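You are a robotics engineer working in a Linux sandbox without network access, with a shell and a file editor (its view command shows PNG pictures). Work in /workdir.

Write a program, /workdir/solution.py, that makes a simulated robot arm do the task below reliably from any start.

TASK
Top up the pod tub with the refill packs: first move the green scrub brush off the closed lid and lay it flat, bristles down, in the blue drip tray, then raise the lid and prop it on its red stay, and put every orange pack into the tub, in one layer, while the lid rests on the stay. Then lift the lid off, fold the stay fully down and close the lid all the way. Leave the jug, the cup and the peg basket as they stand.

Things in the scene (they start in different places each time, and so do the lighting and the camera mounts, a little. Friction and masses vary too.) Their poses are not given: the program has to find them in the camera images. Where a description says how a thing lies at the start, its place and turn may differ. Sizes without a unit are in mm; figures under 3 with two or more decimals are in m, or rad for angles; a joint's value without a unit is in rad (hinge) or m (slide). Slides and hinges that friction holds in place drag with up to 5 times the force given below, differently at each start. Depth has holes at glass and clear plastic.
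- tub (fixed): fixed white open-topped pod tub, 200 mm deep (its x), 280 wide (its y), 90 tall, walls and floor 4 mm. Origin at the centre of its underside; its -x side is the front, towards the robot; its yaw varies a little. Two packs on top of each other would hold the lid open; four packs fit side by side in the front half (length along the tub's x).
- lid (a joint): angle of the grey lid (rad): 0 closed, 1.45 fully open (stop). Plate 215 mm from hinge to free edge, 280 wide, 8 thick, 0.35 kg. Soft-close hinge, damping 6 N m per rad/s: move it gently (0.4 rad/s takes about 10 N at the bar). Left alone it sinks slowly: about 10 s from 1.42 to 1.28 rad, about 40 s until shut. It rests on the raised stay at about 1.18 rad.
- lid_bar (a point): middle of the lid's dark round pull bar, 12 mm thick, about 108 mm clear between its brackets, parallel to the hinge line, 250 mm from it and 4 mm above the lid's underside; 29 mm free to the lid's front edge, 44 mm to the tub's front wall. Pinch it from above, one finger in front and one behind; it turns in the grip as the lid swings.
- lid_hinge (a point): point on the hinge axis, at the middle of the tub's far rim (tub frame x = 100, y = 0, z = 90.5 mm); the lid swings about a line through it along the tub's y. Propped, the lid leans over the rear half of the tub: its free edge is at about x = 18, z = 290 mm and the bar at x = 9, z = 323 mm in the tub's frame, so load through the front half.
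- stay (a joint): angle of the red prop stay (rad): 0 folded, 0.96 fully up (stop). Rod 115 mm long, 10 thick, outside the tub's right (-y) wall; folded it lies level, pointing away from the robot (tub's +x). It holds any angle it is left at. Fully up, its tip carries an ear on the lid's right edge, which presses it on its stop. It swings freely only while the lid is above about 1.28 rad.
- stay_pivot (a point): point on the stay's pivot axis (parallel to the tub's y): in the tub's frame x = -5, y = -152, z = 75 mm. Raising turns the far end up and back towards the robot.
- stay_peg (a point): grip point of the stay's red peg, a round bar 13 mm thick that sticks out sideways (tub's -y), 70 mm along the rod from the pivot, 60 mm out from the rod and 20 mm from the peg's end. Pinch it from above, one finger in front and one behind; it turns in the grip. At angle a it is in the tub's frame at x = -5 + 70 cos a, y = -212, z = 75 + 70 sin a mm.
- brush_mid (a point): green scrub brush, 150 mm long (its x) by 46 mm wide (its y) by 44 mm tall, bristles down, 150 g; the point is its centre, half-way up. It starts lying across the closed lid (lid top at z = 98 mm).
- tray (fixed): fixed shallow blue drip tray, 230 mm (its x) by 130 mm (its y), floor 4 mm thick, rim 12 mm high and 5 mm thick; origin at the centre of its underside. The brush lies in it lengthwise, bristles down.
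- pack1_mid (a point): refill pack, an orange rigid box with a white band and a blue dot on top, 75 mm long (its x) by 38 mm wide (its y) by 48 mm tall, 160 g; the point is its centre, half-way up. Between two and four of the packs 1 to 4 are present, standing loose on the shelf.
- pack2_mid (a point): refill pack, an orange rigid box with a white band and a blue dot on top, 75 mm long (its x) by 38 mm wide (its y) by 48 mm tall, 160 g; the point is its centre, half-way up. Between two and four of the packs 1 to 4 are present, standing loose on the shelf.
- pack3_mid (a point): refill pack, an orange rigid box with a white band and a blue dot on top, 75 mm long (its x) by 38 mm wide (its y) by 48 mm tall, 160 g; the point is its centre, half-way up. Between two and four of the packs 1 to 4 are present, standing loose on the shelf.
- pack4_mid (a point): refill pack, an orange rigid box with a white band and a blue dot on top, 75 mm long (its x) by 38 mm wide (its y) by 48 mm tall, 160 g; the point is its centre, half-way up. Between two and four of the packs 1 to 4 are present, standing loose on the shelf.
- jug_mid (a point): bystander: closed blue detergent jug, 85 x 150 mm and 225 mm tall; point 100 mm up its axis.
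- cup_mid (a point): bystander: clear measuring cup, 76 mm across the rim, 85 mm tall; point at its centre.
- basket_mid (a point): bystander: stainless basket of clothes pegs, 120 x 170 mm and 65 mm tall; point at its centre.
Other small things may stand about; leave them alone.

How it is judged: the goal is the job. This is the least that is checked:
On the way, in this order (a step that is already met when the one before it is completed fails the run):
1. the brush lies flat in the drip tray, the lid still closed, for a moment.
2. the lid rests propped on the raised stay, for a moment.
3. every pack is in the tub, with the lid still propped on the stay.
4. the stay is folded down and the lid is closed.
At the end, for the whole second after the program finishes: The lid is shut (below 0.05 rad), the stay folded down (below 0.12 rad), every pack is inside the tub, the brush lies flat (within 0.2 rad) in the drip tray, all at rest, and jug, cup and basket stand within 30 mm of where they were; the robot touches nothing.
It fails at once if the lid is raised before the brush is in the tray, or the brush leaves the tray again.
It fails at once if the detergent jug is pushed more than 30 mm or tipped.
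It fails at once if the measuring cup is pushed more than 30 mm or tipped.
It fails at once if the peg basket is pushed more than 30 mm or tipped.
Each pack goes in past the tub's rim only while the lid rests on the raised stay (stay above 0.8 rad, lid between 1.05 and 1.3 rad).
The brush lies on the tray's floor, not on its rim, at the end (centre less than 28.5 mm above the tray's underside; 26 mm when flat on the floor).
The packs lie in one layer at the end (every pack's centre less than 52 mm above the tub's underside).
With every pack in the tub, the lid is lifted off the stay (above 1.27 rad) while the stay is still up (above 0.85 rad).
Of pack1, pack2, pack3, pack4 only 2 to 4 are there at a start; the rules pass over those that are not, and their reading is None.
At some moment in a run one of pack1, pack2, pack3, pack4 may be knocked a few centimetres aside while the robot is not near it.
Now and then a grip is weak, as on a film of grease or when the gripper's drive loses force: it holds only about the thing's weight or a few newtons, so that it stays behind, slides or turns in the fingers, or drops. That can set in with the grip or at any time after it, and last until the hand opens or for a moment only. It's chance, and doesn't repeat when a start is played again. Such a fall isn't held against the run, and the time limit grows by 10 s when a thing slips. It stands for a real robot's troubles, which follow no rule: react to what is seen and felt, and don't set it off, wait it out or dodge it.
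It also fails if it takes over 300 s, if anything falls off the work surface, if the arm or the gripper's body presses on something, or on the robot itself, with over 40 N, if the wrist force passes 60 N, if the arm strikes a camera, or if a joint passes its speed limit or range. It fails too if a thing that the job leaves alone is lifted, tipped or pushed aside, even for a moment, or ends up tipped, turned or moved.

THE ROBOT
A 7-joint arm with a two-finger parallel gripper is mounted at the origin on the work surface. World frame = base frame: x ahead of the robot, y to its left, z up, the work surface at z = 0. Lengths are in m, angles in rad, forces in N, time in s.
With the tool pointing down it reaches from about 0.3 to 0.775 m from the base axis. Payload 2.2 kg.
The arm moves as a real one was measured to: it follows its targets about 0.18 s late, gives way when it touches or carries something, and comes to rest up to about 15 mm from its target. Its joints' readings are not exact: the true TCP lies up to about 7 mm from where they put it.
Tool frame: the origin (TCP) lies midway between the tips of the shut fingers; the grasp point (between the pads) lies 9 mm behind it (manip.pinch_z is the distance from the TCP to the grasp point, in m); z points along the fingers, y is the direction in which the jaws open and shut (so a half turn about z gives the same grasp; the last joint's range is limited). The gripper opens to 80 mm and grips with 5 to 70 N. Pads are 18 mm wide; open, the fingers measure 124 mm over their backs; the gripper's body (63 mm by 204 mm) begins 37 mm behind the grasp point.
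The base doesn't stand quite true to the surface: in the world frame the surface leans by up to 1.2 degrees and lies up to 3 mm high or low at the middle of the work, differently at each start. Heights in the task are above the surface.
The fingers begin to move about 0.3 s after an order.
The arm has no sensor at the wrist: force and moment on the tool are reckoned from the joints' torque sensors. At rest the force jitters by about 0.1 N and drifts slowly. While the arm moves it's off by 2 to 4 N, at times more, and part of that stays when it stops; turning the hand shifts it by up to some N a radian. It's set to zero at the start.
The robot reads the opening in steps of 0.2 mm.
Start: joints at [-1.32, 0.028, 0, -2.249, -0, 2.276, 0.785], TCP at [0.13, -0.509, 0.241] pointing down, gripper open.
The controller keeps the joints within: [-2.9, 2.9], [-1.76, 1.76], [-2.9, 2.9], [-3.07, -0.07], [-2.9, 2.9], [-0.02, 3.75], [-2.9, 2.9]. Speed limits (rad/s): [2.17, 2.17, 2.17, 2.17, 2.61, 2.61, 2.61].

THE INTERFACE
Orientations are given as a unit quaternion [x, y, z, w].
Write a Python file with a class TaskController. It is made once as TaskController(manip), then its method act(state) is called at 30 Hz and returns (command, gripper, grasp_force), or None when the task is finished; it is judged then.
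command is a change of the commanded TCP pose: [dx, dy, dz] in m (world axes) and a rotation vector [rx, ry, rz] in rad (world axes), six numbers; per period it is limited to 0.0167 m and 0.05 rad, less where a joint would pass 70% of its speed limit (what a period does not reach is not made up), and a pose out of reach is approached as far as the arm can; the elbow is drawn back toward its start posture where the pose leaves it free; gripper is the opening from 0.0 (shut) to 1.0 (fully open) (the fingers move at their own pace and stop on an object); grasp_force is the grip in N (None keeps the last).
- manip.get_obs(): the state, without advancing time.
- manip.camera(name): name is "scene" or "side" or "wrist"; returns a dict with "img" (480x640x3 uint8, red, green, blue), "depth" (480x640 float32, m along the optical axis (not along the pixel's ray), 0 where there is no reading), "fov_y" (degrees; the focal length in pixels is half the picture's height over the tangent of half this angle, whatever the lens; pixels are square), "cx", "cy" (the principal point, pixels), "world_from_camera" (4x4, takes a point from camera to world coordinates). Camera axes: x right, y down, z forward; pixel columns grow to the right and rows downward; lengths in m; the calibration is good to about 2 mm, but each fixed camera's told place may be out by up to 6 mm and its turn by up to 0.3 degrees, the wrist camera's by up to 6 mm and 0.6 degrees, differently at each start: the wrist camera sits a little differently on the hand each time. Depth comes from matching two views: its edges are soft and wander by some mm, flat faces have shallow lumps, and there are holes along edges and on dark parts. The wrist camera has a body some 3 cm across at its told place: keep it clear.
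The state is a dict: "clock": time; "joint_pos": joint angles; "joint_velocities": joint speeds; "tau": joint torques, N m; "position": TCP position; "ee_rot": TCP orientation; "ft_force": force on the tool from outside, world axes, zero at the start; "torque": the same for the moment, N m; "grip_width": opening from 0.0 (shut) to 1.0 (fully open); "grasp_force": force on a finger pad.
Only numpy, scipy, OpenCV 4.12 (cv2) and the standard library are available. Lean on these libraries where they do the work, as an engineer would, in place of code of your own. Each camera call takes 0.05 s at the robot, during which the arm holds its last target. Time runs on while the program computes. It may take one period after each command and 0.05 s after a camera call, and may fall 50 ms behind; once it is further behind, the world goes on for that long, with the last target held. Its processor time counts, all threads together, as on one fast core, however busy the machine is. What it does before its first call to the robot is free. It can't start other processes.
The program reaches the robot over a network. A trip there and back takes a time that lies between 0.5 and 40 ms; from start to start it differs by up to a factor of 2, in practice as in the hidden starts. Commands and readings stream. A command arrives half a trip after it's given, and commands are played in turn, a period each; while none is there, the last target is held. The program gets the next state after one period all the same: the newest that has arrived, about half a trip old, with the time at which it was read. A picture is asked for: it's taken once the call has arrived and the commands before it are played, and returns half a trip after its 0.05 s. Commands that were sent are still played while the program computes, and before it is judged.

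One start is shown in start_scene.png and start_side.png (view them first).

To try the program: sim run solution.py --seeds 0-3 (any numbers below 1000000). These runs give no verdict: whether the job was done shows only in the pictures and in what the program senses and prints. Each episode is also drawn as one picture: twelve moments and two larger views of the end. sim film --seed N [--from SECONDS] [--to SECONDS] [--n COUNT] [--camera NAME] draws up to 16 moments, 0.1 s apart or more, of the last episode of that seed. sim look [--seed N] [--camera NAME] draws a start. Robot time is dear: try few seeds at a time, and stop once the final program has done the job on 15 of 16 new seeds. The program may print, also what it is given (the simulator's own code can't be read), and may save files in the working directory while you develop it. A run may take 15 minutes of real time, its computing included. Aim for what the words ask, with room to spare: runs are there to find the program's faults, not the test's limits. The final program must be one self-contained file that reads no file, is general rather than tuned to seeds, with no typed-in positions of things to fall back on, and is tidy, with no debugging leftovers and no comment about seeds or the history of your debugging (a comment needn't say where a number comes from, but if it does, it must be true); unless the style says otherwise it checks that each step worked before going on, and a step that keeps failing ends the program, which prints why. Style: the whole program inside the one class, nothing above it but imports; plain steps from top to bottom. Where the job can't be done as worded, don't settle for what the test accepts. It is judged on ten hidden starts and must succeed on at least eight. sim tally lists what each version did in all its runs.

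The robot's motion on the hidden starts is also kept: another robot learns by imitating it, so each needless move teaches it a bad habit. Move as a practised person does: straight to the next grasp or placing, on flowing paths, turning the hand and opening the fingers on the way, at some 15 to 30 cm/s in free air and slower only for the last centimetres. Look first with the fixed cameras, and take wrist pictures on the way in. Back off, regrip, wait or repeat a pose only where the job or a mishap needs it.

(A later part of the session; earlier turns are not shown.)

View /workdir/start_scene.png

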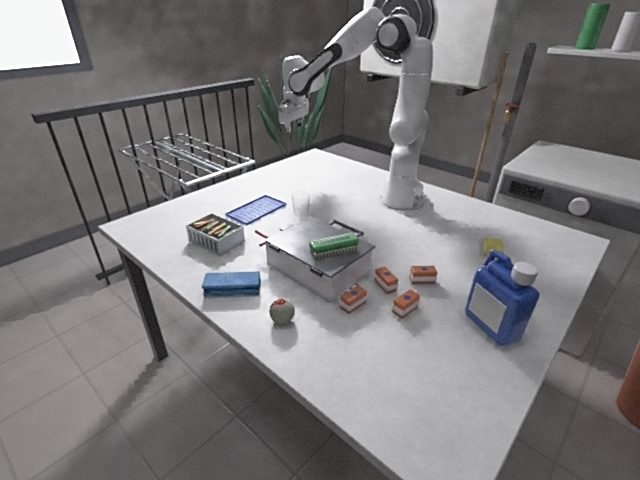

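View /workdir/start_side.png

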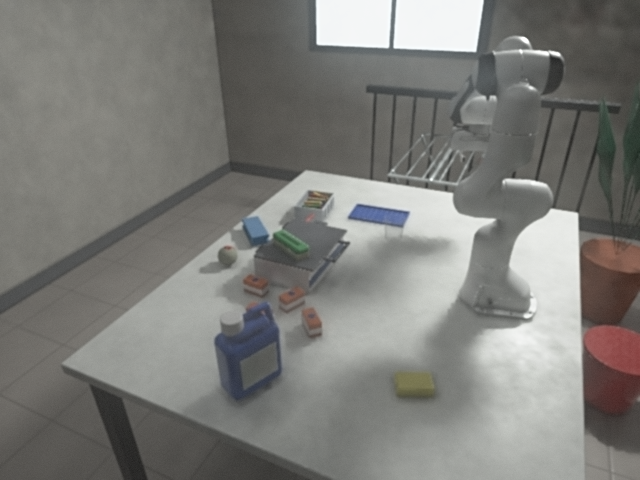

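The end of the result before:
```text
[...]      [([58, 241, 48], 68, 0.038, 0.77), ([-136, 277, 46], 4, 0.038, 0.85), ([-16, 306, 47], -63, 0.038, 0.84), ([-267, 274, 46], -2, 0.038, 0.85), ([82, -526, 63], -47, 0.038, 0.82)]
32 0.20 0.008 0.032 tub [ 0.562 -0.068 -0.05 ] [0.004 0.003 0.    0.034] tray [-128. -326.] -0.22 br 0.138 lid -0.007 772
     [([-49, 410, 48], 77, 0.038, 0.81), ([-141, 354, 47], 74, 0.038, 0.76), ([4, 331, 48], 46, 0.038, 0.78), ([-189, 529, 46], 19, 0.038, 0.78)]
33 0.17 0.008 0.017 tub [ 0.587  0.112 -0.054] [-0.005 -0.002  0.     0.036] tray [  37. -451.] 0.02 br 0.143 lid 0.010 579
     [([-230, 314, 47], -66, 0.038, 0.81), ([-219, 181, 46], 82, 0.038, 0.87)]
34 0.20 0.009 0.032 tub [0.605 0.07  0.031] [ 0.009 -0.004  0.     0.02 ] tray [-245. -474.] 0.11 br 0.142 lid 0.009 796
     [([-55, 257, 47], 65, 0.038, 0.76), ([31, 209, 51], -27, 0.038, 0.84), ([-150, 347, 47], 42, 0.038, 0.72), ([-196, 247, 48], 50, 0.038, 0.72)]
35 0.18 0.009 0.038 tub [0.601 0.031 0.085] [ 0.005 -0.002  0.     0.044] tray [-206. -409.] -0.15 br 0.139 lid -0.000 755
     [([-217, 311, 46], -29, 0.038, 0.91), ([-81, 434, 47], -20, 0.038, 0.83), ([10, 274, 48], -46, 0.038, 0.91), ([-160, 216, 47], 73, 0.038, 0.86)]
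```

View /workdir/dev/t.png

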